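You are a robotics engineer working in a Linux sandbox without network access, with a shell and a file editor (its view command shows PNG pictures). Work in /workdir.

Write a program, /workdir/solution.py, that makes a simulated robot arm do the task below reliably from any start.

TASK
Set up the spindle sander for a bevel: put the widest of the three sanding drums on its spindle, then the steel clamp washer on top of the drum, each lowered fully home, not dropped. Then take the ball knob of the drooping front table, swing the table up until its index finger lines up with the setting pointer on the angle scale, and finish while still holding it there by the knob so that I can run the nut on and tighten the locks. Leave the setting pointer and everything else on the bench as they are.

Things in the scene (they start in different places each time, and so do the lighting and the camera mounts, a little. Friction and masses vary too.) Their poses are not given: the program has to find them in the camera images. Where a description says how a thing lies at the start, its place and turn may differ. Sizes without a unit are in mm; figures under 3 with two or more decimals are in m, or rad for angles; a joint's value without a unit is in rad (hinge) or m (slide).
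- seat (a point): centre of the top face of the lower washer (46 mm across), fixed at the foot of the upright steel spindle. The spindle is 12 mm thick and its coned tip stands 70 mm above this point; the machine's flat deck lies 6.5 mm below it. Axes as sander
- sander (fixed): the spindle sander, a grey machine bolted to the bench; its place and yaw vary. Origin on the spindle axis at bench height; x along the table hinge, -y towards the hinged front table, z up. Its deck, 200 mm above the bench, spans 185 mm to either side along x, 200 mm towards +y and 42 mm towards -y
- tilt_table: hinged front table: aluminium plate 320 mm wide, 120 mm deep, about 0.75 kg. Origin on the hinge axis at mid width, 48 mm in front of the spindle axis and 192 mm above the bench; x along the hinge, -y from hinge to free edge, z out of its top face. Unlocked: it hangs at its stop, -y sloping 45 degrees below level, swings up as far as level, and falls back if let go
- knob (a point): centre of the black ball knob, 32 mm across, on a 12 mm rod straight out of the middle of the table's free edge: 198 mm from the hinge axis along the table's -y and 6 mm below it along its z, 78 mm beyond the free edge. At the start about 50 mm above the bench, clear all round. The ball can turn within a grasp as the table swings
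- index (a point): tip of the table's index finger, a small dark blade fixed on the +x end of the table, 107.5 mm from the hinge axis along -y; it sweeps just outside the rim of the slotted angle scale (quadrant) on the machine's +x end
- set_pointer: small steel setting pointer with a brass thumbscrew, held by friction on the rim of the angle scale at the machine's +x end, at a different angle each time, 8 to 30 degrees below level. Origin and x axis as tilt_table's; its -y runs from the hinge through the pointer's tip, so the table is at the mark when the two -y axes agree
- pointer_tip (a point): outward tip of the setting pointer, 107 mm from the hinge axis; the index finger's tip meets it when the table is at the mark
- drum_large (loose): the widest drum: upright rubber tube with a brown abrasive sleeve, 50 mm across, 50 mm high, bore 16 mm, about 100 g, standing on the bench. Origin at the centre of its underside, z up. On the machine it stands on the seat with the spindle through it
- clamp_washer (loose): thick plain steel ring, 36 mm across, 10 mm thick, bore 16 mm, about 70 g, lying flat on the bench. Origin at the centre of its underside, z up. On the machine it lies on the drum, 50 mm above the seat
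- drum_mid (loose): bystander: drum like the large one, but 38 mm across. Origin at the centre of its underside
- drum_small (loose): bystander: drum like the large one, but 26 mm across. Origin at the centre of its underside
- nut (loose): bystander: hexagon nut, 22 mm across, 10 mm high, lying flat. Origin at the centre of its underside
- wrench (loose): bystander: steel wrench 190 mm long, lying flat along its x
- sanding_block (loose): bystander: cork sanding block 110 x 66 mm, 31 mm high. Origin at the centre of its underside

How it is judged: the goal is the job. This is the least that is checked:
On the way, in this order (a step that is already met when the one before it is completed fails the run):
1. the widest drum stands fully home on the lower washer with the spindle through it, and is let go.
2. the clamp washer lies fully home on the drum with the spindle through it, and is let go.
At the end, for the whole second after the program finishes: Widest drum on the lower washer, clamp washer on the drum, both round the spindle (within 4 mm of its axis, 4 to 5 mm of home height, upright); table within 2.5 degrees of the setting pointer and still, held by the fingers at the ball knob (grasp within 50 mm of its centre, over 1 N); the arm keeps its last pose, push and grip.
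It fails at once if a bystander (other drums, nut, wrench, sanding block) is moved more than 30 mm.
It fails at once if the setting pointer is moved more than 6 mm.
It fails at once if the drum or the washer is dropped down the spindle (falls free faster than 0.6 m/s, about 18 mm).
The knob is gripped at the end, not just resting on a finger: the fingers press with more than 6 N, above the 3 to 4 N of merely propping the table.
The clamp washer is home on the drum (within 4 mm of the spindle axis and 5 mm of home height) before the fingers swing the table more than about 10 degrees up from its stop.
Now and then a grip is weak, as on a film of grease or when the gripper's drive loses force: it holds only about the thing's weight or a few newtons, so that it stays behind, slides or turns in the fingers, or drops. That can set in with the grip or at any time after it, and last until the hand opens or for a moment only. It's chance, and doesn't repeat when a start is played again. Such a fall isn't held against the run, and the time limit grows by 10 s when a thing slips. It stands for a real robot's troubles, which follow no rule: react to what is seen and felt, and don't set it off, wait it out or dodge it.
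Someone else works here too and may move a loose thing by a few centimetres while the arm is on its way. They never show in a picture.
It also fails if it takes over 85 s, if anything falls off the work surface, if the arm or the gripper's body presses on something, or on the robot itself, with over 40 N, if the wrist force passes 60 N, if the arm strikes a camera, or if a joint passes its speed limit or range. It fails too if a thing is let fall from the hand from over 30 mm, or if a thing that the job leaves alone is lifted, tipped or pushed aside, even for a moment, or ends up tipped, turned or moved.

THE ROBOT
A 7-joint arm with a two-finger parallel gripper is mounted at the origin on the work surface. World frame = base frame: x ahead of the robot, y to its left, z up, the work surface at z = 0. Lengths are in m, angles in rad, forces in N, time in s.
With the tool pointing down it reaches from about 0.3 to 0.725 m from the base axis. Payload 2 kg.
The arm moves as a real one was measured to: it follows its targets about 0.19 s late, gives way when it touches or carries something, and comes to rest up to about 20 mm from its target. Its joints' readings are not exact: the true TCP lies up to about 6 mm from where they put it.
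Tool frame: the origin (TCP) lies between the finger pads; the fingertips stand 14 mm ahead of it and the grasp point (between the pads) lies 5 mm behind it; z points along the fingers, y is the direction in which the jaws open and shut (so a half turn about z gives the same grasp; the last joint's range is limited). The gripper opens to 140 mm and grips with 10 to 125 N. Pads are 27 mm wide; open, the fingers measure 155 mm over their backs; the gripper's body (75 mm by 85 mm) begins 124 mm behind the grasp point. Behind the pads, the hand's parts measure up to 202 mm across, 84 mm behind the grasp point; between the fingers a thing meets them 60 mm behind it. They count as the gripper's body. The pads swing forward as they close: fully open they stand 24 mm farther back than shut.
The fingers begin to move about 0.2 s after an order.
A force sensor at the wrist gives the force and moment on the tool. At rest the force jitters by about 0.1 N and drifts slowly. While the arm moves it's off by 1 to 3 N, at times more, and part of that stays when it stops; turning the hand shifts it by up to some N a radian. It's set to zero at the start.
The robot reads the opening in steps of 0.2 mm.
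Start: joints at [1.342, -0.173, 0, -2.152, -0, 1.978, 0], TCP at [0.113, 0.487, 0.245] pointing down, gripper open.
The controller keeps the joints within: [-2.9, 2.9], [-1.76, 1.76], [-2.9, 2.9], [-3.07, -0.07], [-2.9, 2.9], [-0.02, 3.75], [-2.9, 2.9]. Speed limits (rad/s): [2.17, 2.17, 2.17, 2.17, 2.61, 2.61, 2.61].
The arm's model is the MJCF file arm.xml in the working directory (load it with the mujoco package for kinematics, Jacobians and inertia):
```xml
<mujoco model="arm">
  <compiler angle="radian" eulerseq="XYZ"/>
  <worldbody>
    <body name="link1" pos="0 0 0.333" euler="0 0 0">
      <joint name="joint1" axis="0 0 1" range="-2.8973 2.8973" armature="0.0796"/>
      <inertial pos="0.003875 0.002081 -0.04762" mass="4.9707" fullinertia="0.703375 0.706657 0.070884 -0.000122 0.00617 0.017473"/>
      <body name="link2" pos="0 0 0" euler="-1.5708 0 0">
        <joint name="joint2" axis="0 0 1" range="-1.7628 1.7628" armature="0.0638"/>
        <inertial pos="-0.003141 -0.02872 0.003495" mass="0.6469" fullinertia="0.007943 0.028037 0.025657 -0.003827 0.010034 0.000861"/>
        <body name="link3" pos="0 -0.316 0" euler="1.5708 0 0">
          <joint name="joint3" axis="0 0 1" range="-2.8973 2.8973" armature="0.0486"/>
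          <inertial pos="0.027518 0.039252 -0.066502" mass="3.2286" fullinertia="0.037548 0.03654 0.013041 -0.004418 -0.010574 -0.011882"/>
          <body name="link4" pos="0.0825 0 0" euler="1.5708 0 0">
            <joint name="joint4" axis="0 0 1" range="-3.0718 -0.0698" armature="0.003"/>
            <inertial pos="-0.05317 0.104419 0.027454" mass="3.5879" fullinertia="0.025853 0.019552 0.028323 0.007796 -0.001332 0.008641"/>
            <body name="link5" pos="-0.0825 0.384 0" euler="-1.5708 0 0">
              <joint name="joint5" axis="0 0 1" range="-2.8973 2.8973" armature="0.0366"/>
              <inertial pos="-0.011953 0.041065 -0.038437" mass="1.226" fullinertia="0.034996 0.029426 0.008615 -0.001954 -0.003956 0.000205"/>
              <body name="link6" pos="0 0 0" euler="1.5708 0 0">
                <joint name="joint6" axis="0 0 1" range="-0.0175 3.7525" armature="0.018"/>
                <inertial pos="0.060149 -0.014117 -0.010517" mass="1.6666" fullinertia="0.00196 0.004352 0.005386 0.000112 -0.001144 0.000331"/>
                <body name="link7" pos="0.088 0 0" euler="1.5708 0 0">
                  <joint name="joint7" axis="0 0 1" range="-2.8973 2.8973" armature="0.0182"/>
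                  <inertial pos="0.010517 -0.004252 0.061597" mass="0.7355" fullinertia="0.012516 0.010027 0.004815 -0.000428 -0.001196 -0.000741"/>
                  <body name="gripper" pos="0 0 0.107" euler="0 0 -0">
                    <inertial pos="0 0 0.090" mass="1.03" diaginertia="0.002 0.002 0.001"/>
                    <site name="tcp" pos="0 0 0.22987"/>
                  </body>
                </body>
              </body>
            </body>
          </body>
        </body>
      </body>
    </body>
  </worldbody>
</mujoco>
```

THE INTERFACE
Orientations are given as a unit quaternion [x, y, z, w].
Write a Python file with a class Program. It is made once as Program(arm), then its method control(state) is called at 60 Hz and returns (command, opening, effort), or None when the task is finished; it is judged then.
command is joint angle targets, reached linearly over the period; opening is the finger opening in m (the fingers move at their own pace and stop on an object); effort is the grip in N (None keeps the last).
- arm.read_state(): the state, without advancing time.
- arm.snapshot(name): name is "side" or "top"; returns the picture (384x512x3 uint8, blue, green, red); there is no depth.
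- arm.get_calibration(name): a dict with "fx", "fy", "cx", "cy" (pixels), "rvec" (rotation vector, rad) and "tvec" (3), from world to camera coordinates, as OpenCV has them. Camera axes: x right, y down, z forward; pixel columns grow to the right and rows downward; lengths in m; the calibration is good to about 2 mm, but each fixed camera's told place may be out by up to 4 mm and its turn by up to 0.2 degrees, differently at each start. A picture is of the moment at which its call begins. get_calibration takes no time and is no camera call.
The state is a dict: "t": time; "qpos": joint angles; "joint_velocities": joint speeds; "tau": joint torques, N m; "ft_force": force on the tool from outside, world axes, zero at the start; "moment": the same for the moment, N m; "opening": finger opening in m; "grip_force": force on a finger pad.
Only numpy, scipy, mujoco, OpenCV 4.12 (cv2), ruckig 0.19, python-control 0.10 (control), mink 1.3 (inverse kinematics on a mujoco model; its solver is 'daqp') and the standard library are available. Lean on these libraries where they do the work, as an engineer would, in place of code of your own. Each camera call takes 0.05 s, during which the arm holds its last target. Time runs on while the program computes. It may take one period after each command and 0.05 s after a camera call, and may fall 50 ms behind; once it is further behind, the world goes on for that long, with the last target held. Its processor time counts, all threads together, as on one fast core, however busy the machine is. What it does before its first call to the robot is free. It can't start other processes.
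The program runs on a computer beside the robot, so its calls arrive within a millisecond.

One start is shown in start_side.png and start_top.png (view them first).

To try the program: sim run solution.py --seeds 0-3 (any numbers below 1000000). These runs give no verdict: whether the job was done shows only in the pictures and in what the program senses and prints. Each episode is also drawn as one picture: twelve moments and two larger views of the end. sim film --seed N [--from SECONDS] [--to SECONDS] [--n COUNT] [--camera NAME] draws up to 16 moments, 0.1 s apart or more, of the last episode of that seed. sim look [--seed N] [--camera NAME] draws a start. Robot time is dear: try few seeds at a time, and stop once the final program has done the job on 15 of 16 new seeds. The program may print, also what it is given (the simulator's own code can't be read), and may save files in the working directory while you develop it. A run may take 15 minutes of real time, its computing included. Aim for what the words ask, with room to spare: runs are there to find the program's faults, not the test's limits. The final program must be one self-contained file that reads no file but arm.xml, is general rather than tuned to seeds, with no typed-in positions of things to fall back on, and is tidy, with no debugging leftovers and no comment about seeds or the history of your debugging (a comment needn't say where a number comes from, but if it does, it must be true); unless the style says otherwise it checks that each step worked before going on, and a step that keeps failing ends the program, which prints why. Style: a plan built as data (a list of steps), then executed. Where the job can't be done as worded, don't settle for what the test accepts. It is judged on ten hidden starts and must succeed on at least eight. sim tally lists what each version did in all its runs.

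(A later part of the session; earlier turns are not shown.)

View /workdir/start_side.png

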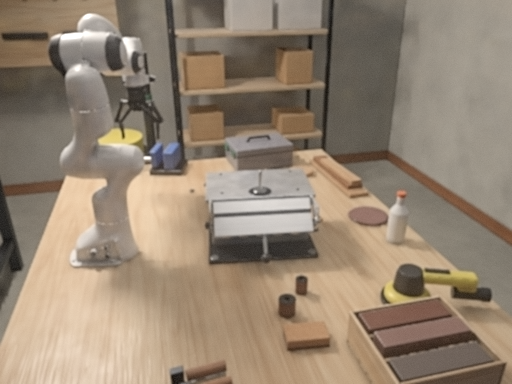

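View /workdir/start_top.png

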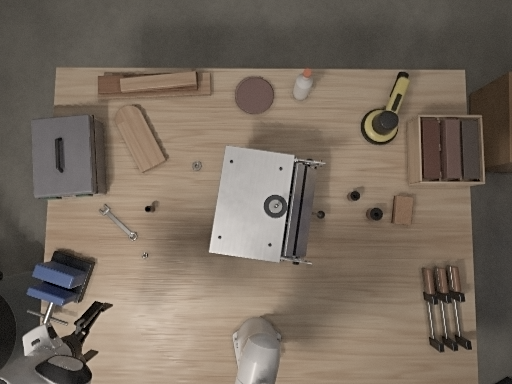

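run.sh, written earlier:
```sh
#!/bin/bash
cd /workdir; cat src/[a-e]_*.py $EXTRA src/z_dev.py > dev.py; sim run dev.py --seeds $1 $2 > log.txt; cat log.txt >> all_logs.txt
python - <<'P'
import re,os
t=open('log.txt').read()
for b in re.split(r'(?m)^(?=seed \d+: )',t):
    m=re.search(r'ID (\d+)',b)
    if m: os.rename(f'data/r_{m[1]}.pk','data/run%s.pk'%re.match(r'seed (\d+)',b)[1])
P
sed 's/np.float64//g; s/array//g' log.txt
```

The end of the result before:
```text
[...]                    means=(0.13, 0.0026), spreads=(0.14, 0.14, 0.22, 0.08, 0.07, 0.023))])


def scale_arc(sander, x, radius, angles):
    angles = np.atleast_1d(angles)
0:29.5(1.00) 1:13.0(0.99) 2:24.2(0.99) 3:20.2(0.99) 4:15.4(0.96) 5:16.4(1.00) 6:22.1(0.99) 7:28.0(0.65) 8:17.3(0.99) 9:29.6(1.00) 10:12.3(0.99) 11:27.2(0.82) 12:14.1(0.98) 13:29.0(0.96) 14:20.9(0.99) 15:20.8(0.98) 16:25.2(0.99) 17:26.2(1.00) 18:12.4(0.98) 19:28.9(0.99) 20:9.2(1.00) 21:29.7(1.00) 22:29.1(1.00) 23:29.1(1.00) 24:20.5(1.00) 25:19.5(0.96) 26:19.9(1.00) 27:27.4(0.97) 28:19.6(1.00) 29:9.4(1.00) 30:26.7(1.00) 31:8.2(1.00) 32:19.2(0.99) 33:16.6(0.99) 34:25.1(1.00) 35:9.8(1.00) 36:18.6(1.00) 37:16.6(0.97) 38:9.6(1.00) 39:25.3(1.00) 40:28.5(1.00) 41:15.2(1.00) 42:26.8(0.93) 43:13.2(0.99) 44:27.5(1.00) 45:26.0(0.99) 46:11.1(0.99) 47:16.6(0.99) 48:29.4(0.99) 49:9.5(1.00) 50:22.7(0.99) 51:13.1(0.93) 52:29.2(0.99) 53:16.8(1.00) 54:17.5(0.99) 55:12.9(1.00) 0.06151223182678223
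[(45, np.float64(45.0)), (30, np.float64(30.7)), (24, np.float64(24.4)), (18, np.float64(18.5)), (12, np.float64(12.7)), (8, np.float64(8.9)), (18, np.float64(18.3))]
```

```bash
cd /workdir; python - <<'E'
s=open('src/e_job.py').read()
a=s.index('class Job:');head=s[:a];trav=s[s.index('    # Getting about.'):s.index('    # The steps.')]
head=head.replace("PART_GRIP, KNOB_GRIP = 45.0, 60.0\n","PART_GRIP, KNOB_GRIP = 45.0, 60.0\nSPARE_PLACE = (0.0, 0.12, 0.0)      # on the deck, for setting a part down to grip it afresh\n")
body='''class Job:
    """The steps of the plan, and what they have found out."""

    def __init__(self, arm, robot):
        self.arm, self.robot = arm, robot
        self.top, self.side = (Camera(arm.get_calibration(name)) for name in ("top", "side"))
        self.sander = self.view = None
        self.bare_seat = None           # brightness of the lower washer against the dark ring
        self.pointer_weights = None     # evidence on the pointer's angle from the first pictures
        self.mark = None                # the pointer's angle
        self.at_stop = None             # side picture with the knob in hand and the table at its stop
        self.seen = {}                  # part -> (foot, clutter map) from the latest look at it
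        self.tried, self.mounted = set(), set()     # parts that have been to the spindle; that are home
        self.correction = np.zeros(3)   # where the arm feels the spindle, less where the camera saw it
        self.hang = None                # how far the held part's underside is below the fingertips
        self.knob_offset = None         # fingertips less knob centre, while the knob is held

    # Looking.

    def picture(self, name, frames):
        return np.mean([self.arm.snapshot(name) for _ in range(frames)], axis=0, dtype=np.float32)

    def steel_on_spindle(self, image, height):
        """How much brighter than the dark ring the top camera sees a washer at this height."""
        light, out = lightness(image), compass(24)
        washer, ring = (np.median(self.top.sample(light, self.sander.world(r * out + z * UP)))
                        for r, z in ((0.013, height), (0.035, DECK_Z)))
        return washer - ring

    def is_home(self, part, image):
        share = self.steel_on_spindle(image, part.home_z + part.height) / self.bare_seat
        log("share", part.name, share, self.bare_seat)
        return share < 0.4 if part is DRUM else share > 0.4

    def note(self, part, view):
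        """Record the part's place and its surroundings, if it shows in the view."""
        foot = view.find(part)
        if foot is None:
            return False
        taken, hidden = view.clutter(part, foot)
        if part in self.seen and self.seen[part][0][2] == foot[2]:
            log("moved", (foot - self.seen[part][0]) * 1000)
            taken |= hidden & self.seen[part][1]
        self.seen[part], self.view = (foot, taken), view
        return True

    def look_for(self, part):
        """Look from above. True if the part is on the bench or the deck, or turns out to be home."""
        yield from self.robot.settle(0.003)
        image, solids = self.picture("top", 2), self.robot.solids()
        self.seen = {key: place for key, place in self.seen.items() if key not in self.mounted}
        if part is WASHER: self.is_home(DRUM, image)
        spindle_hidden = self.top.sample(self.top.cover(IMAGE_SHAPE, solids), self.sander.world([[0, 0, TIP_Z]])).any()
        if part in self.tried and not spindle_hidden and self.is_home(part, image):
            self.mounted.add(part)
            return True
        return any(self.note(part, TopView(self.top, image, self.sander, solids, level)) for level in (0.0, DECK_Z))

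'''+trav+'''    def felt_angle(self):
        """The table's angle, from where the hand is."""
        knob = self.sander.local(self.robot.tip - self.knob_offset) - HINGE
        return np.arctan2(-knob[2], -knob[1]) - np.arctan2(-KNOB[2], -KNOB[1])

    def turn_table(self, goal):
        """Lead the knob along its arc, giving way to any pull across that arc."""
        robot, angle = self.robot, self.felt_angle()
        slack = np.zeros(3)
        for _ in range(round(4 / DT)):
            angle += np.clip(4 * (goal - angle), -SWING_SPEED, SWING_SPEED) * DT
            tangent = self.sander.axes @ turn("x", angle)[:, 2]
            pull = robot.force(6) - tangent * (robot.force(6) @ tangent)
            slack += pull * 0.0005 * DT * (np.linalg.norm(pull) > 2)
            robot.aim(np.r_[self.sander.on_table(KNOB, angle) + self.knob_offset + slack, robot.pose[3:]], NEAR)
            yield from robot.tick()
            if np.linalg.norm(robot.force(6)) > 25:
                raise StepFailed("the table is jammed")
            if abs(angle - goal) < 0.002:
                break
        yield from robot.settle(0.0008, 1.0)

    # The steps.

    def survey(self):
        yield from self.robot.wait(0.1)
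        top, side = self.picture("top", 6), self.picture("side", 16)
        self.sander = find_sander(self.top, top)
        self.bare_seat = self.steel_on_spindle(top, SEAT_Z)
        view = TopView(self.top, top, self.sander, self.robot.solids())
        for part in (DRUM, WASHER):
            self.note(part, view)
        align_side(self.side, side, self.sander)
        self.pointer_weights = (0.6 * weigh_pointer(self.side, side, self.sander, FROM_SIDE)
                                + 0.8 * weigh_pointer(self.top, top, self.sander, FROM_TOP))

    def locate(self, part):
        """Find the part afresh with the hand close by, as it may have been moved or dropped."""
        if part not in self.seen:
            side = 1 if self.robot.pose[1] > -0.15 else -1
            yield from self.travel(np.array([0.2, 0.45 * side, TRAVEL_Z, side + 0.5, 0.0]))
            if not (yield from self.look_for(part)):
                raise StepFailed(f"the {part.name} is not to be seen on the bench or the deck")
            if part in self.mounted:
                return
        pose, self.robot.jaws = self.grasp_for(part)
        yield from self.travel(self.lookout(pose))
        if not (yield from self.look_for(part)):
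            del self.seen[part]
            raise StepFailed(f"the {part.name} is no longer where it was seen")

'''+s[s.index('    def pick('):s.index('    def take_knob')]+'''    def take_knob(self):
        robot, sander = self.robot, self.sander
        knob = sander.on_table(KNOB)
        pose = np.r_[knob + self.correction - 0.022 * UP, sander.yaw + np.pi / 2, 0.0]
        robot.jaws = 2 * KNOB_RADIUS + 0.022
        yield from self.approach(pose + [0, 0, 0.055, 0, 0])
        yield from robot.settle(0.002, 0.4)
        if self.mark is None:
            # The arm now shades the pointer differently, which makes for a second reading.
            self.at_stop = self.picture("side", 12)
            second = weigh_pointer(self.side, self.at_stop, sander, FROM_SIDE)
            self.mark, chance = pointer_angle(self.pointer_weights + 0.6 * second)
            print(f"The pointer is {np.degrees(self.mark):.1f} degrees below level (confidence {chance:.2f}).")
            log("second", np.degrees(pointer_angle(second)[0]), np.degrees(pointer_angle(self.pointer_weights)[0])); self.is_home(WASHER, self.picture("top", 1))
        robot.zero_force()
        yield from robot.move(pose, NEAR, bump=7)
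        yield from robot.settle()
        yield from robot.grip(2 * KNOB_RADIUS, KNOB_GRIP)
        log("knob", robot.state["opening"], robot.state["grip_force"], robot.force(), (robot.tip - pose[:3]) * 1000)
        self.knob_offset = robot.tip - knob

    def swing(self):
        """Swing the table to the mark, then check by camera and by feel that it is held there."""
        robot = self.robot
        yield from self.turn_table(self.mark)
        seen = table_angle(self.side, self.picture("side", 4), self.at_stop, self.sander, self.mark)
        log("swing", np.degrees([self.mark, self.felt_angle(), seen]), robot.force(8), robot.state["grip_force"])
        yield from robot.wait(0.1)
        if abs(seen - self.felt_angle()) > np.radians(2):
            raise StepFailed("the knob has slid in the fingers")

    def recover(self):
        """After a failed step, put down whatever is still held and bring the hand up, open."""
        robot = self.robot
        robot.aim(robot.pose, NEAR)
        robot.min_grip = 0
        yield from robot.wait(0.15)
        if robot.held_width and self.knob_offset is not None:
            yield from self.turn_table(STOP_ANGLE)
        elif robot.held_width:
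            level = 0.0
            if robot.tip[2] > DECK_Z:
                level, above = DECK_Z, TIP_Z + self.hang + 0.02
                yield from self.travel(np.r_[self.sander.world(SPARE_PLACE)[:2], above, robot.pose[3:]], CARRY, above)
                self.seen.pop(self.held, None)
            if robot.pose[2] > level + self.hang + 0.03:
                yield from robot.move_to(np.r_[robot.pose[:2], level + self.hang + 0.025], NEAR)
            yield from robot.settle(0.003, 0.3)
            robot.zero_force()
            yield from robot.probe(np.r_[robot.pose[:2], level + self.hang - 0.008], LOWER, 4.0)
        self.knob_offset = None
        yield from robot.open(robot.last_opening)
        yield from robot.move_to(np.r_[robot.pose[:2], max(robot.pose[2], TRAVEL_Z)], FAST, blend=0.02, bump=30)


@dataclass(frozen=True)
class Step:
    name: str
    action: object          # a generator method of Job
    part: Part = None       # the part it works on; the step is skipped once that is home
    retry_from: str = None  # the step to go back to if this one fails; itself by default


def mounting(part):
    start = f"locate the {part.name}"
    return [Step(start, Job.locate, part),
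            Step(f"pick up the {part.name}", Job.pick, part, start),
            Step(f"feel for the spindle with the {part.name}", Job.feel_spindle, part, start),
            Step(f"lower the {part.name} home", Job.lower, part, start)]


PLAN = [
    Step("survey the bench", Job.survey),
    *mounting(DRUM),
    *mounting(WASHER),
    Step("take the knob", Job.take_knob),
    Step("swing the table to the mark", Job.swing, retry_from="take the knob"),
]
MAX_FAILURES = 4        # of any one step


def execute(plan, job):
    """Run the steps in order; after a failure, recover and go back to the step named for it."""
    names = [step.name for step in plan]
    failures, index, upset = Counter(), 0, False
    while index < len(plan):
        step = plan[index]
        try:
            if upset:
                yield from job.recover()
                upset = False
            log(step.name)
            if step.part not in job.mounted:
                yield from step.action(job, *([step.part] if step.part else []))
            index += 1
        except StepFailed as why:
            failures[step.name] += 1
            print(f"{job.robot.state['t']:.1f} s: could not {step.name}: {why}.")
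            if failures[step.name] >= MAX_FAILURES:
                print("Giving up: that step keeps failing.")
                return
            index, upset = names.index(step.retry_from or step.name), True
    print("Drum and washer are home; holding the table at the mark.")


class Program:
    def __init__(self, arm):
        self.arm = arm
        self.model = mujoco.MjModel.from_xml_path("arm.xml")
        self.robot = self.commands = None

    def control(self, state):
        if self.robot is None:
            self.robot = Robot(self.model, state)
            self.commands = execute(PLAN, Job(self.arm, self.robot))
        self.robot.sense(state)
        return next(self.commands, None)
'''
s=head+body
s=s.replace("SPARE_PLACE =","SWING_SPEED = 0.4\nSPARE_PLACE =",1)
s=s.replace('''        self.hang = robot.tip[2] - surface
''','''        self.held, self.hang = part, robot.tip[2] - surface
''').replace('''        self.hang = None                # how far the held part's underside is below the fingertips
''','''        self.held = self.hang = None    # the part last gripped, and how far it hangs below the fingertips
''')
s=s.replace('''        yield from robot.move_to(start, NEAR, bump=7)
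''','''        self.tried.add(part)
        yield from robot.move_to(start, NEAR, bump=7)
''')
a=s.index('        if contact is not None:');b=s.index('        yield from robot.wait(0.15)\n        yield from robot.open')
s=s[:a]+'''        if contact is not None and contact[2] - home > (0.014 if part is DRUM else 0.007):
            raise StepFailed(f"it stuck {(contact[2] - home) * 1000:.0f} mm above home")
'''+s[b:]
s=s.replace('''TRAVEL_Z + 0.01], FAST, blend=0.008)
''','''TRAVEL_Z + 0.01], FAST, blend=0.008)
        if contact is None:
            del self.seen[part]
            raise StepFailed("it was not felt to reach home")
        if part is DRUM:
            self.correction[2] = np.clip(contact[2] - part.home_z - self.hang, -0.004, 0.004)
        self.mounted.add(part)
''')
s=s.replace('''        self.seen = {key: place for key, place in self.seen.items() if key not in self.mounted}
''','')
open('src/e_job.py','w').write(s)
s=open('src/a_head.py').read().replace("import deque","import Counter, deque");open('src/a_head.py','w').write(s)
s=open('src/d_robot.py').read()
s=s.replace('''            raise StepFailed("it slipped out of the fingers")
''','''            raise StepFailed("it slipped out of the fingers")
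        if self.held_width and self.state["grip_force"] < self.min_grip:
            raise StepFailed("the grip has gone weak")
''').replace('abs(self.state["opening"] - self.held_width) > 0.004','self.state["opening"] < self.held_width - 0.005')
s=s.replace('''        self.jaws, self.effort = 0.0, effort
''','''        self.last_opening, self.jaws, self.effort = self.jaws, 0.0, effort
''').replace("        self.held_width = openings[-1]\n","        self.held_width, self.min_grip = openings[-1], effort / 4\n")
s=s.replace('''        self.force_zero = np.zeros(3)
''','''        self.min_grip = 0.0         # the least grip force that will do for it
        self.last_opening = self.jaws
        self.force_zero = np.zeros(3)
''').replace("-0.005 < openings","-0.007 < openings").replace(", -5, 5)",", -9, 9)").replace("BUMP_FORCE = 14.0","BUMP_FORCE = 16.0")
open('src/d_robot.py','w').write(s)
E
./run.sh 3,7,14,23 | grep -v -E "^ +[0-9.]+ (survey|locate|pick up|feel for|lower the|take the|swing the)"
```

```text
seed 3: ran (43.88 s, 0.6 s of it while the program computed)
  peaks (forces smoothed over 0.04 s; joint_speed as a share of its limit): {'wrist_N': 24.7, 'joint_speed': 0.73}; upsets: ['drum_large was moved 25 mm at 4.6 s']
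  printed:
    0.1 grasp ((-0.3311225064922113), ([ 0.413, -0.285,  0.   ,  1.419,  0.209]), 0.076, ([0.136, 0.013, 0.013]))
    4.2 moved [-0.5  0.   0. ]
    4.2 grasp ((-0.323541008532681), ([ 0.413, -0.285,  0.   ,  1.418,  0.209]), 0.076, ([0.137, 0.014, 0.013]))
    5.8 s: could not pick up the drum: the hand bumped into something.
    7.1 grasp ((-0.323541008532681), ([ 0.413, -0.285,  0.   ,  1.418,  0.209]), 0.076, ([0.137, 0.014, 0.013]))
    7.7 moved [-11.5  21.5   0. ]
    7.7 grasp ((-0.42061811618522665), ([ 0.401, -0.263,  0.   ,  1.756,  0.209]), 0.076, ([0.173, 0.01 , 0.013]))
    10.2 surface 0.5524773504640519
    11.7 gripped 0.046893000000000004 44.60893243085593 0.028089229234086584
    15.3 touch [ -0.08   29.897 285.565] [0.24  1.228 0.606]
    17.4 touch [-30.262  -1.414 285.606] [-2.001 -0.138  0.984]
    17.4 centre [  0.736  -1.092 285.589]
    21.2 seat [ 1.016 -1.119  0.15 ] [-1.561 -0.394  6.479]
    22.1 grasp ((-0.05270307498227703), ([0.484, 0.474, 0.   , 1.541, 0.   ]), 0.072, ([0.035, 0.315, 0.018]))
    24.7 share drum -0.08880369 0.7923007
    24.7 moved [-0.5  0.5  0. ]
    24.7 grasp ((-0.05291381759317334), ([0.483, 0.474, 0.   , 1.542, 0.   ]), 0.072, ([0.035, 0.315, 0.018]))
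    26.9 surface 2.551487078052191
    28.2 gripped 0.032802 44.48408157179074 0.0016691618831527182
    32.7 touch [  0.57   19.765 264.229] [-0.124  0.901  0.518]
    32.7 centre [  0.736  -4.235 264.319]
    34.9 seat [ 0.564 -4.371  0.682] [-1.657  0.773  6.444]
    The pointer is 20.3 degrees below level (confidence 1.00).
    37.5 second 20.47370686629676 20.08794068765657
    37.5 share washer 1.1103314 0.7923007
    39.5 knob 0.028413 61.54617503285408 [-2.93   1.098  4.668] [-1.953 -0.198  0.579]
    42.2 swing [20.276 20.522 19.943] [-1.655 -0.208 -4.759] 60.48396348953247
    Drum and washer are home; holding the table at the mark.
    ID 1132519
seed 7: ran (37.62 s, 0.67 s of it while the program computed)
  peaks (forces smoothed over 0.04 s; joint_speed as a share of its limit): {'wrist_N': 11.13, 'joint_speed': 0.52}
  printed:
    0.1 grasp ((-0.0506765443079617), ([0.396, 0.323, 0.   , 1.45 , 0.   ]), 0.086, ([0.073, 0.044, 0.018]))
    3.5 moved [0. 0. 0.]
    3.5 grasp ((-0.0506765443079617), ([0.396, 0.323, 0.   , 1.45 , 0.   ]), 0.086, ([0.073, 0.044, 0.018]))
    6.0 surface 1.7121274531987762
    7.5 gripped 0.046662 44.59826235643831 0.0257388867336329
    11.4 touch [  0.077  26.056 283.275] [ 0.072  1.15  -0.23 ]
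    13.8 touch [-25.755  -5.113 283.18 ] [-1.13   0.149  1.01 ]
    13.8 centre [  5.239  -4.511 283.239]
    17.5 seat [ 5.297 -4.27   1.557] [-2.274  0.171  6.61 ]
    18.5 grasp ((-0.11148376981852658), ([ 0.525,  0.278,  0.   ,  1.462, -0.105]), 0.072, ([0.065, 0.028, 0.018]))
    20.2 share drum -0.25346118 0.7745266
    20.2 moved [-0.5  0.   0. ]
    20.2 grasp ((-0.11154885302803548), ([ 0.525,  0.278,  0.   ,  1.462, -0.105]), 0.072, ([0.182, 0.028, 0.018]))
    22.4 surface 1.6754597579919703
    23.7 gripped 0.031416 45.770599532421556 0.0033702857294887166
    27.3 touch [  5.236  17.582 267.28 ] [-0.082  1.829  0.189]
    27.3 centre [  5.239  -6.418 267.427]
    29.5 seat [ 4.94  -6.545 -1.354] [-1.317  0.827  6.204]
    The pointer is 28.5 degrees below level (confidence 0.90).
    32.1 second 28.804902780260203 20.755074338977114
    32.1 share washer 1.151315 0.7745266
    34.1 knob 0.028413 61.974419206380844 [-3.763  0.952  5.772] [-1.897  0.285  0.584]
    36.0 swing [28.485 28.773 29.056] [ 0.219  0.032 -3.982] 60.88767930865288
    Drum and washer are home; holding the table at the mark.
    ID 522247
seed 14: ran (56.04 s, 0.86 s of it while the program computed)
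  peaks (forces smoothed over 0.04 s; joint_speed as a share of its limit): {'wrist_N': 10.14, 'joint_speed': 0.8}
  printed:
    0.1 grasp ((-0.055366708697893674), ([ 0.453, -0.473,  0.   , -1.193,  0.   ]), 0.086, ([0.043, 0.323, 0.018]))
    4.9 moved [0. 0. 0.]
    4.9 grasp ((-0.055366708697893674), ([ 0.453, -0.473,  0.   , -1.193,  0.   ]), 0.086, ([0.043, 0.323, 0.018]))
    7.3 surface 2.290459111523058
    8.8 gripped 0.047586 44.62080620214692 0.02561401760996998
    14.9 s: could not feel for the spindle with the drum: the drum did not meet the spindle.
    19.8 share drum 1.0092598 0.84395504
    19.8 grasp ((-0.04999650787810329), ([0.486, 0.231, 0.2  , 1.209, 0.   ]), 0.086, ([1.021e+36, 9.970e-01, 1.800e-02]))
    21.4 share drum 1.0170885 0.84395504
    21.4 moved [-0.5  0.   0. ]
    21.4 grasp ((-0.04999650787810329), ([0.486, 0.231, 0.2  , 1.209, 0.   ]), 0.086, ([1.021e+36, 9.970e-01, 1.800e-02]))
    23.9 surface 202.20735696279152
    25.5 gripped 0.047817 44.947938619880006 0.025630402321438372
    28.8 touch [ -0.016  24.616 283.1  ] [-0.415  1.273  0.548]
    31.2 touch [-25.547  -6.529 283.079] [-1.193 -0.016  1.213]
    31.2 centre [  5.447  -5.899 283.13 ]
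    35.0 seat [ 5.717 -5.843  2.116] [-2.11  -0.533  6.93 ]
    35.9 grasp ((-0.05800008440497331), ([0.453, 0.469, 0.   , 1.779, 0.   ]), 0.072, ([0.029, 0.133, 0.018]))
    37.8 share drum -0.16344917 0.84395504
    37.8 moved [0.  0.5 0. ]
    37.8 grasp ((-0.0585539173669831), ([0.453, 0.47 , 0.   , 1.779, 0.   ]), 0.072, ([0.029, 0.133, 0.018]))
    40.1 surface 2.3012905690262873
    41.4 gripped 0.031878000000000004 45.15181359020289 0.001783057591815667
    45.4 touch [  5.418  15.913 266.092] [-0.186  1.04   0.083]
    45.4 centre [  5.447  -8.087 266.4  ]
    47.6 seat [ 5.291 -8.146 -1.458] [-2.295  0.207  7.904]
    The pointer is 20.6 degrees below level (confidence 1.00).
    50.1 second 20.581653245146246 20.647142590674374
    50.1 share washer 1.093573 0.84395504
    52.1 knob 0.028413 61.37631118297577 [-2.482  0.233  4.097] [-0.948 -0.3    0.608]
    54.4 swing [20.609 20.83  21.926] [ 0.26  -0.184 -5.271] 60.414363741874695
    Drum and washer are home; holding the table at the mark.
    ID 1478010
seed 23: ran (18.9 s, 0.68 s of it while the program computed)
  peaks (forces smoothed over 0.04 s; joint_speed as a share of its limit): {'wrist_N': 22.67, 'joint_speed': 1.02}; upsets: ['drum_large was moved 27 mm at 3.7 s']
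  printed:
    0.1 grasp ((-0.04999652746955283), ([ 0.603, -0.377,  0.   ,  0.207,  0.   ]), 0.086, ([0.107, 0.129, 0.018]))
    4.0 s: could not locate the drum: the hand bumped into something.
    4.7 grasp ((-0.04999652746955283), ([ 0.603, -0.377,  0.   ,  0.207,  0.   ]), 0.086, ([0.107, 0.129, 0.018]))
    5.9 moved [21. 17.  0.]
    5.9 grasp ((-0.04999723139888313), ([ 0.624, -0.36 ,  0.   ,  0.242,  0.   ]), 0.086, ([0.085, 0.113, 0.018]))
    8.4 surface 2.8345692993528084
    9.9 gripped 0.046662 44.82646061717105 0.025875476523604085
    11.9 s: could not feel for the spindle with the drum: the hand bumped into something.
    12.2 s: could not locate the drum: the hand bumped into something.
    16.8 s: could not locate the drum: the drum is not to be seen on the bench or the deck.
    17.4 s: could not locate the drum: the drum is not to be seen on the bench or the deck.
    Giving up: that step keeps failing.
    ID 888387
seed 3 drawn, picture: /workdir/pics/film_68_3.png
seed 7 drawn, picture: /workdir/pics/film_68_7.png
seed 14 drawn, picture: /workdir/pics/film_68_14.png
seed 23 drawn, picture: /workdir/pics/film_68_23.png
4 run
```

```bash
cd /workdir; python pl.py 14 10 16; python - <<'E'
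from lib import *
for k,tm,P in((3,4.6,[.413,-.285,.025]),(23,3.7,[.603,-.377,.025])):
    S=run(k)['states'];g=lambda k:np.array([l[k] for l in S]);t=g('t');w=np.where(abs(t-tm)<.45)[0][::4];print(np.c_[t[w],g('tip')[w]-P,np.linalg.norm(g('tip')[w]+.014*UP-P,axis=1)])
for k in(14,23):
    S=run(k)['states'];g=lambda k:np.array([l[k] for l in S]);v=abs(g('joint_velocities'));print(v.max(0),g('t')[v.argmax(0)])
E
```

View /workdir/pics/b.png

```text
[[ 4.15  -0.03  -0.004  0.275  0.29 ]
 [ 4.392 -0.03  -0.005  0.275  0.29 ]
 [ 4.458 -0.03  -0.005  0.275  0.29 ]
 [ 4.525 -0.029 -0.004  0.274  0.289]
 [ 4.592 -0.026 -0.004  0.268  0.283]
 [ 4.658 -0.024 -0.004  0.254  0.269]
 [ 4.725 -0.021 -0.003  0.23   0.245]
 [ 4.792 -0.018 -0.003  0.198  0.213]
 [ 4.858 -0.015 -0.003  0.162  0.177]
 [ 4.925 -0.012 -0.003  0.127  0.141]
 [ 4.992 -0.009 -0.002  0.096  0.11 ]]
[[ 3.258 -0.16   0.226  0.275  0.4  ]
 [ 3.325 -0.151  0.19   0.275  0.378]
 [ 3.392 -0.142  0.154  0.275  0.357]
 [ 3.458 -0.133  0.117  0.276  0.34 ]
 [ 3.525 -0.127  0.081  0.274  0.325]
 [ 3.592 -0.125  0.048  0.266  0.311]
 [ 3.658 -0.128  0.02   0.25   0.294]
 [ 3.725 -0.134 -0.003  0.225  0.274]
 [ 3.792 -0.141 -0.019  0.195  0.253]
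 [ 3.858 -0.145 -0.029  0.165  0.233]
 [ 3.925 -0.141 -0.038  0.146  0.217]
 [ 3.992 -0.12  -0.058  0.15   0.211]
 [ 4.058 -0.073 -0.099  0.19   0.238]
 [ 4.125 -0.047 -0.12   0.244  0.289]]
[1.747 1.253 0.212 1.381 0.103 1.305 1.594] [ 2.558  3.692  2.075  3.825 23.95  49.508 18.742]
[1.698 1.591 0.236 2.226 0.953 1.368 1.598] [ 2.625  3.775  2.192  3.992 11.908 10.908 15.742]
```

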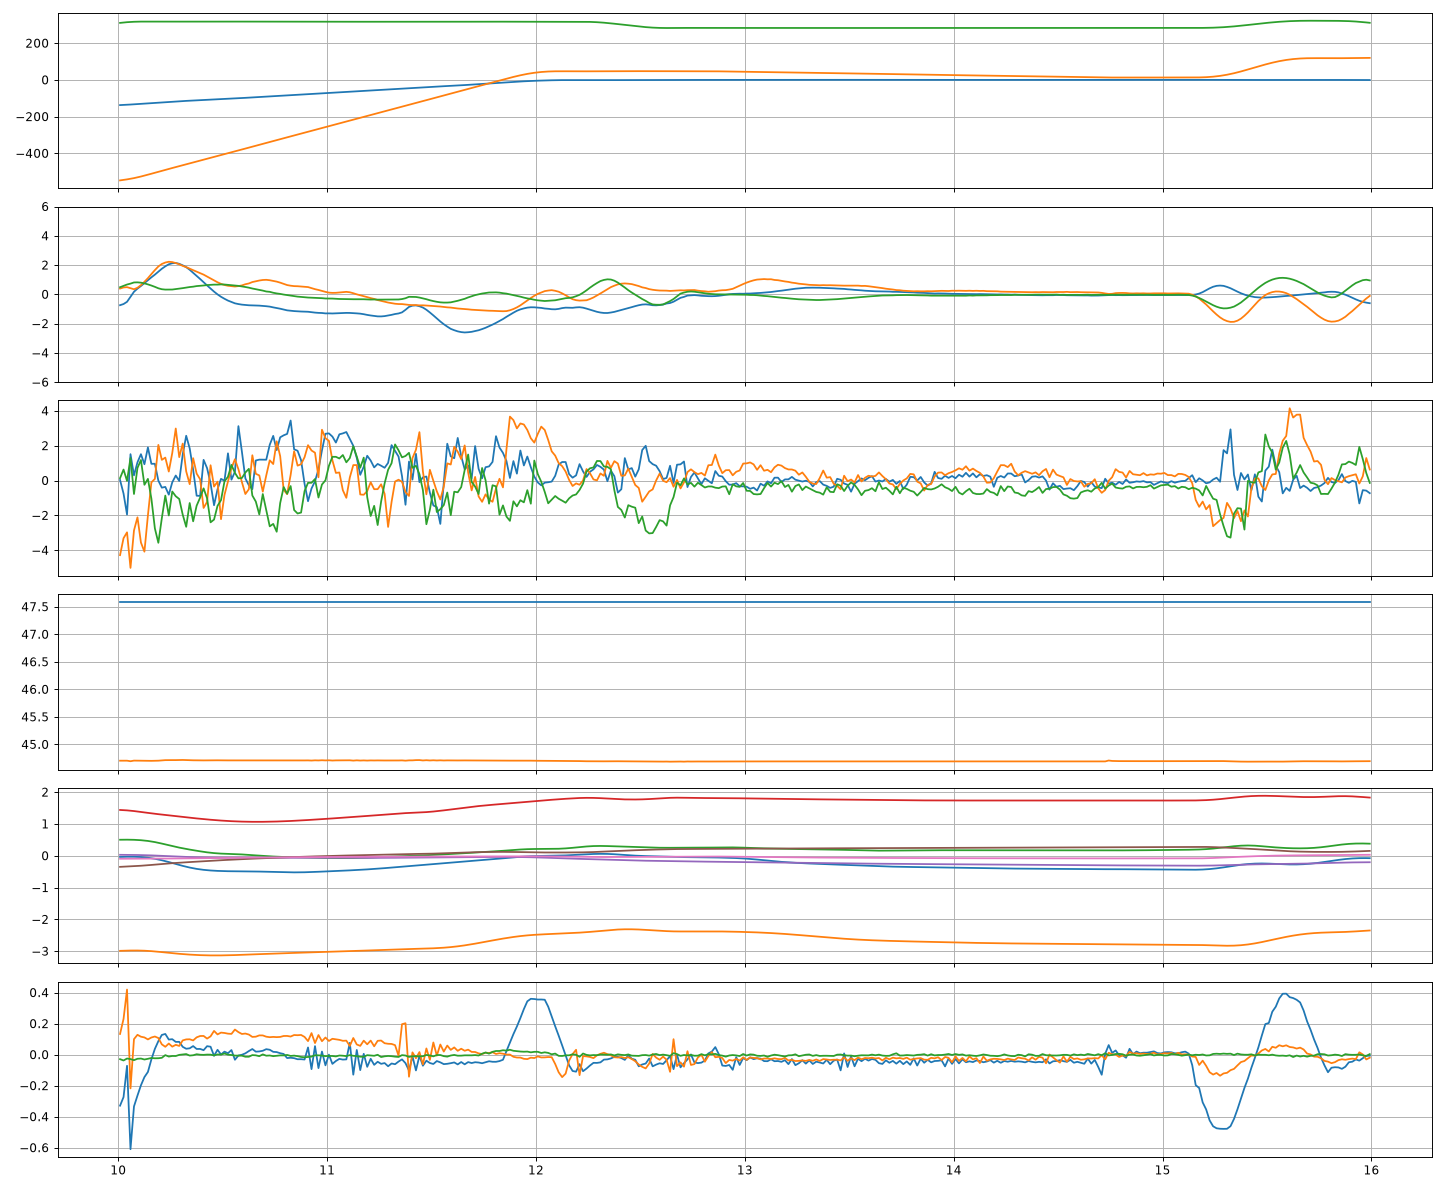

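```bash
cd /workdir; python - <<'E'
s=open('src/b_vision.py').read()
s=s.replace('''    """Find the dark ring round the spindle, then turn and fit the deck's outline."""''','''    """Find the dark ring round the spindle, then turn and fit the deck's outline.

    The deck's known size also serves to correct the camera's focal length.
    """''')
s=s.replace('''    half, back = DECK_HALF - DECK_BEVEL, DECK_BACK - DECK_BEVEL
''','').replace("grid([-half, half], along","grid([-DECK_HALF, DECK_HALF], along").replace("50), [back], [DECK_Z])","50), [DECK_BACK], [DECK_Z])")
s=s.replace('''        pose = least_squares(lambda p: ((Sander(*p).local(edge) - outline) * normals).sum(1) * 1000,
                             pose, loss="soft_l1", f_scale=0.5).x
''','''        fit = least_squares(misfit, [*pose, 1.0], args=(edge,), loss="soft_l1", f_scale=0.5).x
        pose, camera.focal = fit[:3], camera.focal * fit[3]
''').replace('''    pose = np.array([x, y, max(''','''    def misfit(unknowns, edge):
        rescaled = camera.position + (edge - camera.position) / unknowns[3]
        return ((Sander(*unknowns[:3]).local(rescaled) - outline) * normals).sum(1) * 1000

    pose = np.array([x, y, max(''')
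open('src/b_vision.py','w').write(s)
s=open('src/a_head.py').read().replace("DECK_BEVEL = 0.002\n","");open('src/a_head.py','w').write(s)

s=open('src/d_robot.py').read()
s=s.replace("FAST = (0.55, 2.0, 1.8) ","FAST = (0.5, 1.8, 1.7)  ").replace("BUMP_FORCE = 16.0\n","BUMP_FORCE = 16.0\nJOINT_SPEED = 0.75 * np.array([2.17] * 4 + [2.61] * 3)\n")
s=s.replace('''        reference = self.joints_for(self.pose, self.reference)
''','''        before = self.reference.q
        change = self.joints_for(self.pose, self.reference) - before
        self.reference.update(before + change / max(1, (abs(change) / JOINT_SPEED / DT).max()))
''').replace("self.servo.command(reference, self.state","self.servo.command(self.reference.q, self.state")
s=s.replace('''def pad_setback''','''def within_reach(x, y, z):
    """The point, drawn in along x if the downward hand could only get there with a straight elbow."""
    radius = 0.088 + np.sqrt(0.675 ** 2 - (z + 0.018) ** 2)
    return np.array([min(x, np.sqrt(max(radius ** 2 - y ** 2, 0))), y, z])


def pad_setback''')
open('src/d_robot.py','w').write(s)

s=open('src/e_job.py').read()
a=s.index('    def travel');b=s.index('    def approach')
s=s[:a]+'''    def rise(self, height, pace=FAST, bump=BUMP_FORCE):
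        """Go straight up out of the clutter, and on up to the height."""
        x, y, z = self.robot.pose[:3]
        if z < ABOVE_THINGS:
            yield from self.robot.move_to([x, y, LOOK_Z], pace, blend=LOOK_Z - ABOVE_THINGS, bump=bump)
        if z < height - 0.03:
            yield from self.robot.move_to(within_reach(x, y, height), pace, blend=0.04, bump=bump)

    def travel(self, pose, pace=FAST, height=TRAVEL_Z):
        """Go up, across and down to the pose."""
        robot, height = self.robot, max(height, pose[2])
        yield from self.rise(height, pace)
        start, end = robot.pose, np.r_[within_reach(*pose[:2], height), pose[3:]]
        # A long crossing is bent away from the base, where it would make the joints race.
        middle = (start + end) / 2
        if np.linalg.norm(middle[:2]) < 0.42 and np.linalg.norm(start[:2] - end[:2]) > 0.3:
            middle[:3] = *(0.47 * middle[:2] / np.linalg.norm(middle[:2])), height
            yield from robot.move(middle, pace, blend=0.1)
        yield from robot.move(end, pace, blend=0.015)
        yield from robot.move(pose, pace)

'''+s[b:]
s=s.replace("PART_GRIP, KNOB_GRIP =","ABOVE_THINGS = 0.075    # fingertip height, above the surface, that clears the loose things\nPART_GRIP, KNOB_GRIP =",1).replace("level + 0.075","level + ABOVE_THINGS")
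s=s.replace("# fingertip height, above the surface, for the last look before a grasp","# fingertip height for the last look before a grasp on the bench")
s=s.replace('''                if self.sander.clearance(point + outline).min() < 0.02:
                    point[2] = TRAVEL_Z
                trial = np.r_[point, pose[3:]]
''','''                if self.sander.clearance(point + outline).min() < 0.02:
                    continue
                trial = np.r_[within_reach(*point), pose[3:]]
''').replace("best = (np.inf, None)\n        for step","best = (np.inf, np.r_[within_reach(*pose[:2], TRAVEL_Z), pose[3:]])\n        for step")
s=s.replace('''        yield from robot.move_to(np.r_[robot.pose[:2], max(robot.pose[2], TRAVEL_Z)], FAST, blend=0.02, bump=30)
''','''        yield from self.rise(TRAVEL_Z + 0.02, bump=30)
''')
s=s.replace("towards + (reach - 0.018) * direction","towards + (reach - 0.023) * direction").replace("(reach + 0.016) * behind","(reach + 0.018) * behind")
s=s.replace('''        log("gripped", robot.state["opening"], robot.state["grip_force"], self.hang)''','''        log("gripped", robot.state["opening"], robot.state["grip_force"], self.hang, self.seen[part][0], pose)''')
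open('src/e_job.py','w').write(s)

s=open('e1.py').read().replace("S[k]=(*s.origin[:2],s.yaw)","S[k]=(*s.origin[:2],s.yaw);F[k]=cam.focal").replace("S={}","S={};F={}").replace("pickle.dump(S,","print(np.round([f[0]/320.041 for f in F.values()],4));pickle.dump(F,open('data/F.pk','wb'));pickle.dump(S,")
open('e1.py','w').write(s)
s=open('q1.py').read().replace("    return s,cs,side,Camera(d['top_cal']),","    ct=Camera(d['top_cal']);ct.focal=pickle.load(open('data/F.pk','rb'))[k]\n    return s,cs,side,ct,")
open('q1.py','w').write(s)
import pickle
P=pickle.load(open('data/hyp2.pk','rb'));pickle.dump(P,open('data/hyp2_old.pk','wb'))
for k in('x','xp','xb','kx'):P[1][k]+=.002
for k in('r','rb','rp','ky'):P[1][k]+=.0015
pickle.dump(P,open('data/hyp2.pk','wb'))
E
export OMP_NUM_THREADS=1 OPENBLAS_NUM_THREADS=1; python e1.py; python gp.py >/dev/null; python gp2.py 25
```

```text
4 washer missing
7 washer missing
[0.99  0.99  1.001 0.991 0.99  0.985 0.992 0.99  0.99  0.99  0.989 0.991 0.986 0.985 0.987 0.987 0.985 0.986 0.989 0.982 0.988 0.987 0.99  0.988 0.984 0.983 0.987 0.991 0.989 0.985 0.98  0.99  0.989
 0.991 0.986 0.993 0.991 0.987 0.988 0.988 0.983 0.989 0.99  0.991 0.985 0.99  0.99  0.99  0.987 0.99  0.985 0.991 0.984 0.987 0.995 0.987]
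-119628.14405743268
r 0.09901/0.09913; x 0.1849/0.1878; sx 1.218/0.7848; sr 1.16/0.5177; psf 1.985/1.903; xp 0.1729/0.1732; rp 0.1018/0.1017; zp 0.203/0.1937; xb 0.1784/0.183; rb 0.1006/0.09887; ky 0.0799/0.08241; kx 0.1797/0.1869; kth 42.29/38.4; n 0.001052/0.005147; w 0.01706/0.04219; wa 24.22/135; wc 12.31/2.92; b 0.05228/0.03015; bl 2.803/4.503; a 0.2327/0.4373; al 2.591/2.348; k 0.6249/0.8674; m -0.1571/-0.2568; s 0.1266/0.5402; g 0.08505/0.4745; bd 0.1116/0.2482; rough 0.03784/0.2806; n1 0.000864/0.002278; w1 0.00768/0.01447; b1 0.0218/0.0176; a1 0.1026/0.1862; k1 0.236/0.2335; m1 0.05682/0.131; s1 0.0426/0.1369; g1 0.03174/0.1439; bd1 0.04254/0.07265; rough1 0.01418/0.07977; nc 0.4834/1.218; nc1 1.348/1.006; ksx 1.823/0.7781; ksr 2.321/0.663; kl 2.015/1.639; rl 1.015/0.6344; mb -0.08035/0.008018; mb1 0.02961/0.00515; bg 0.09185/0.03183; bg1 0.0257/0.0223; bx 1.478/0.5723; br 1.133/1.108; cv 0.03686/0.7554; cv1 0.01377/0.2265; gx 0.05524/0.2945; gx1 0.02287/0.08316; sig 0.645/2.124; 
 0 side 30.0±2.7 top 35.0±4.3 both 30.9±1.3   ||   1 side 12.0±2.2 top 14.0±2.8 both 12.7±0.9
 2 side 24.5±2.2 top 22.5±2.9 both 23.9±1.2   ||   3 side 20.5±1.8 top 18.0±2.7 both 20.3±0.7
 4 side 14.5±2.1 top 18.0±2.7 both 15.1±1.0   ||   5 side 16.5±1.9 top 13.0±2.9 both 16.1±0.9
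 6 side 22.0±1.9 top 22.5±3.0 both 22.3±0.8   ||   7 side 28.5±2.5 top 33.5±4.7 both 28.6±1.3
 8 side 18.0±1.8 top 14.5±2.8 both 17.4±0.9   ||   9 side 30.0±2.5 top 28.5±3.1 both 29.9±0.7
10 side 12.5±2.2 top 13.0±3.0 both 12.3±0.8   ||  11 side 30.5±3.4 top 26.0±2.9 both 28.1±2.0
12 side 15.0±2.1 top 12.5±3.0 both 14.4±1.0   ||  13 side 29.5±2.5 top 23.0±3.4 both 28.4±1.8
14 side 20.5±1.9 top 22.0±2.7 both 20.8±0.8   ||  15 side 20.5±2.0 top 18.5±2.7 both 20.6±0.8
16 side 25.0±2.0 top 25.5±2.9 both 25.0±0.7   ||  17 side 26.0±2.1 top 24.5±2.8 both 26.0±0.8
18 side 11.5±2.4 top 13.5±2.9 both 12.2±1.0   ||  19 side 33.5±3.1 top 23.5±2.7 both 28.3±4.6
20 side 9.0±2.5 top 9.5±3.1 both 9.1±0.7   ||  21 side 30.5±2.6 top 28.0±3.0 both 30.3±0.7
22 side 29.5±2.5 top 29.5±3.5 both 29.4±0.9   ||  23 side 29.0±2.7 top 28.0±3.0 both 29.2±0.8
24 side 20.5±1.8 top 19.0±2.7 both 20.3±0.7   ||  25 side 19.5±2.8 top 17.5±2.7 both 19.2±0.9
26 side 19.5±1.8 top 20.0±2.7 both 19.8±0.7   ||  27 side 28.0±2.3 top 24.0±2.8 both 27.4±1.0
28 side 20.0±1.8 top 18.5±2.7 both 19.7±0.7   ||  29 side 9.5±2.4 top 5.5±3.4 both 9.1±0.9
30 side 26.5±2.1 top 25.0±2.8 both 26.4±0.7   ||  31 side 7.5±2.7 top 6.0±3.4 both 7.2±0.7
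32 side 20.0±1.8 top 17.0±2.7 both 19.6±0.8   ||  33 side 16.5±1.9 top 14.5±2.8 both 16.4±0.9
34 side 25.0±2.0 top 26.0±2.9 both 25.1±0.7   ||  35 side 10.0±2.4 top 8.5±3.2 both 9.9±0.8
36 side 18.5±1.8 top 20.0±2.7 both 18.6±0.7   ||  37 side 16.5±2.2 top 15.5±2.7 both 16.9±1.2
38 side 9.5±2.4 top 9.5±3.1 both 9.5±0.7   ||  39 side 25.0±2.0 top 25.0±2.8 both 25.2±0.7
40 side 28.5±2.4 top 26.0±2.9 both 28.0±0.9   ||  41 side 15.0±1.9 top 14.5±2.8 both 15.1±0.7
42 side 26.0±2.4 top 30.5±3.2 both 27.0±1.4   ||  43 side 13.0±2.1 top 15.0±2.9 both 13.4±0.9
44 side 27.5±2.3 top 24.5±2.8 both 27.4±0.8   ||  45 side 26.5±2.2 top 23.5±2.8 both 25.9±0.9
46 side 10.5±2.3 top 13.0±2.9 both 11.0±0.7   ||  47 side 17.0±1.9 top 15.0±2.8 both 16.6±0.7
48 side 30.0±2.5 top 25.5±2.8 both 29.4±1.1   ||  49 side 9.5±2.4 top 9.5±3.1 both 9.5±0.7
50 side 22.5±2.0 top 20.0±2.7 both 22.1±0.9   ||  51 side 13.5±2.1 top 9.0±3.2 both 13.0±1.2
52 side 30.5±2.9 top 26.0±2.9 both 29.5±1.3   ||  53 side 17.0±1.8 top 15.5±2.8 both 16.7±0.7
54 side 17.5±1.9 top 18.0±2.7 both 17.7±0.8   ||  55 side 13.0±2.1 top 10.0±3.1 both 12.7±0.9
```

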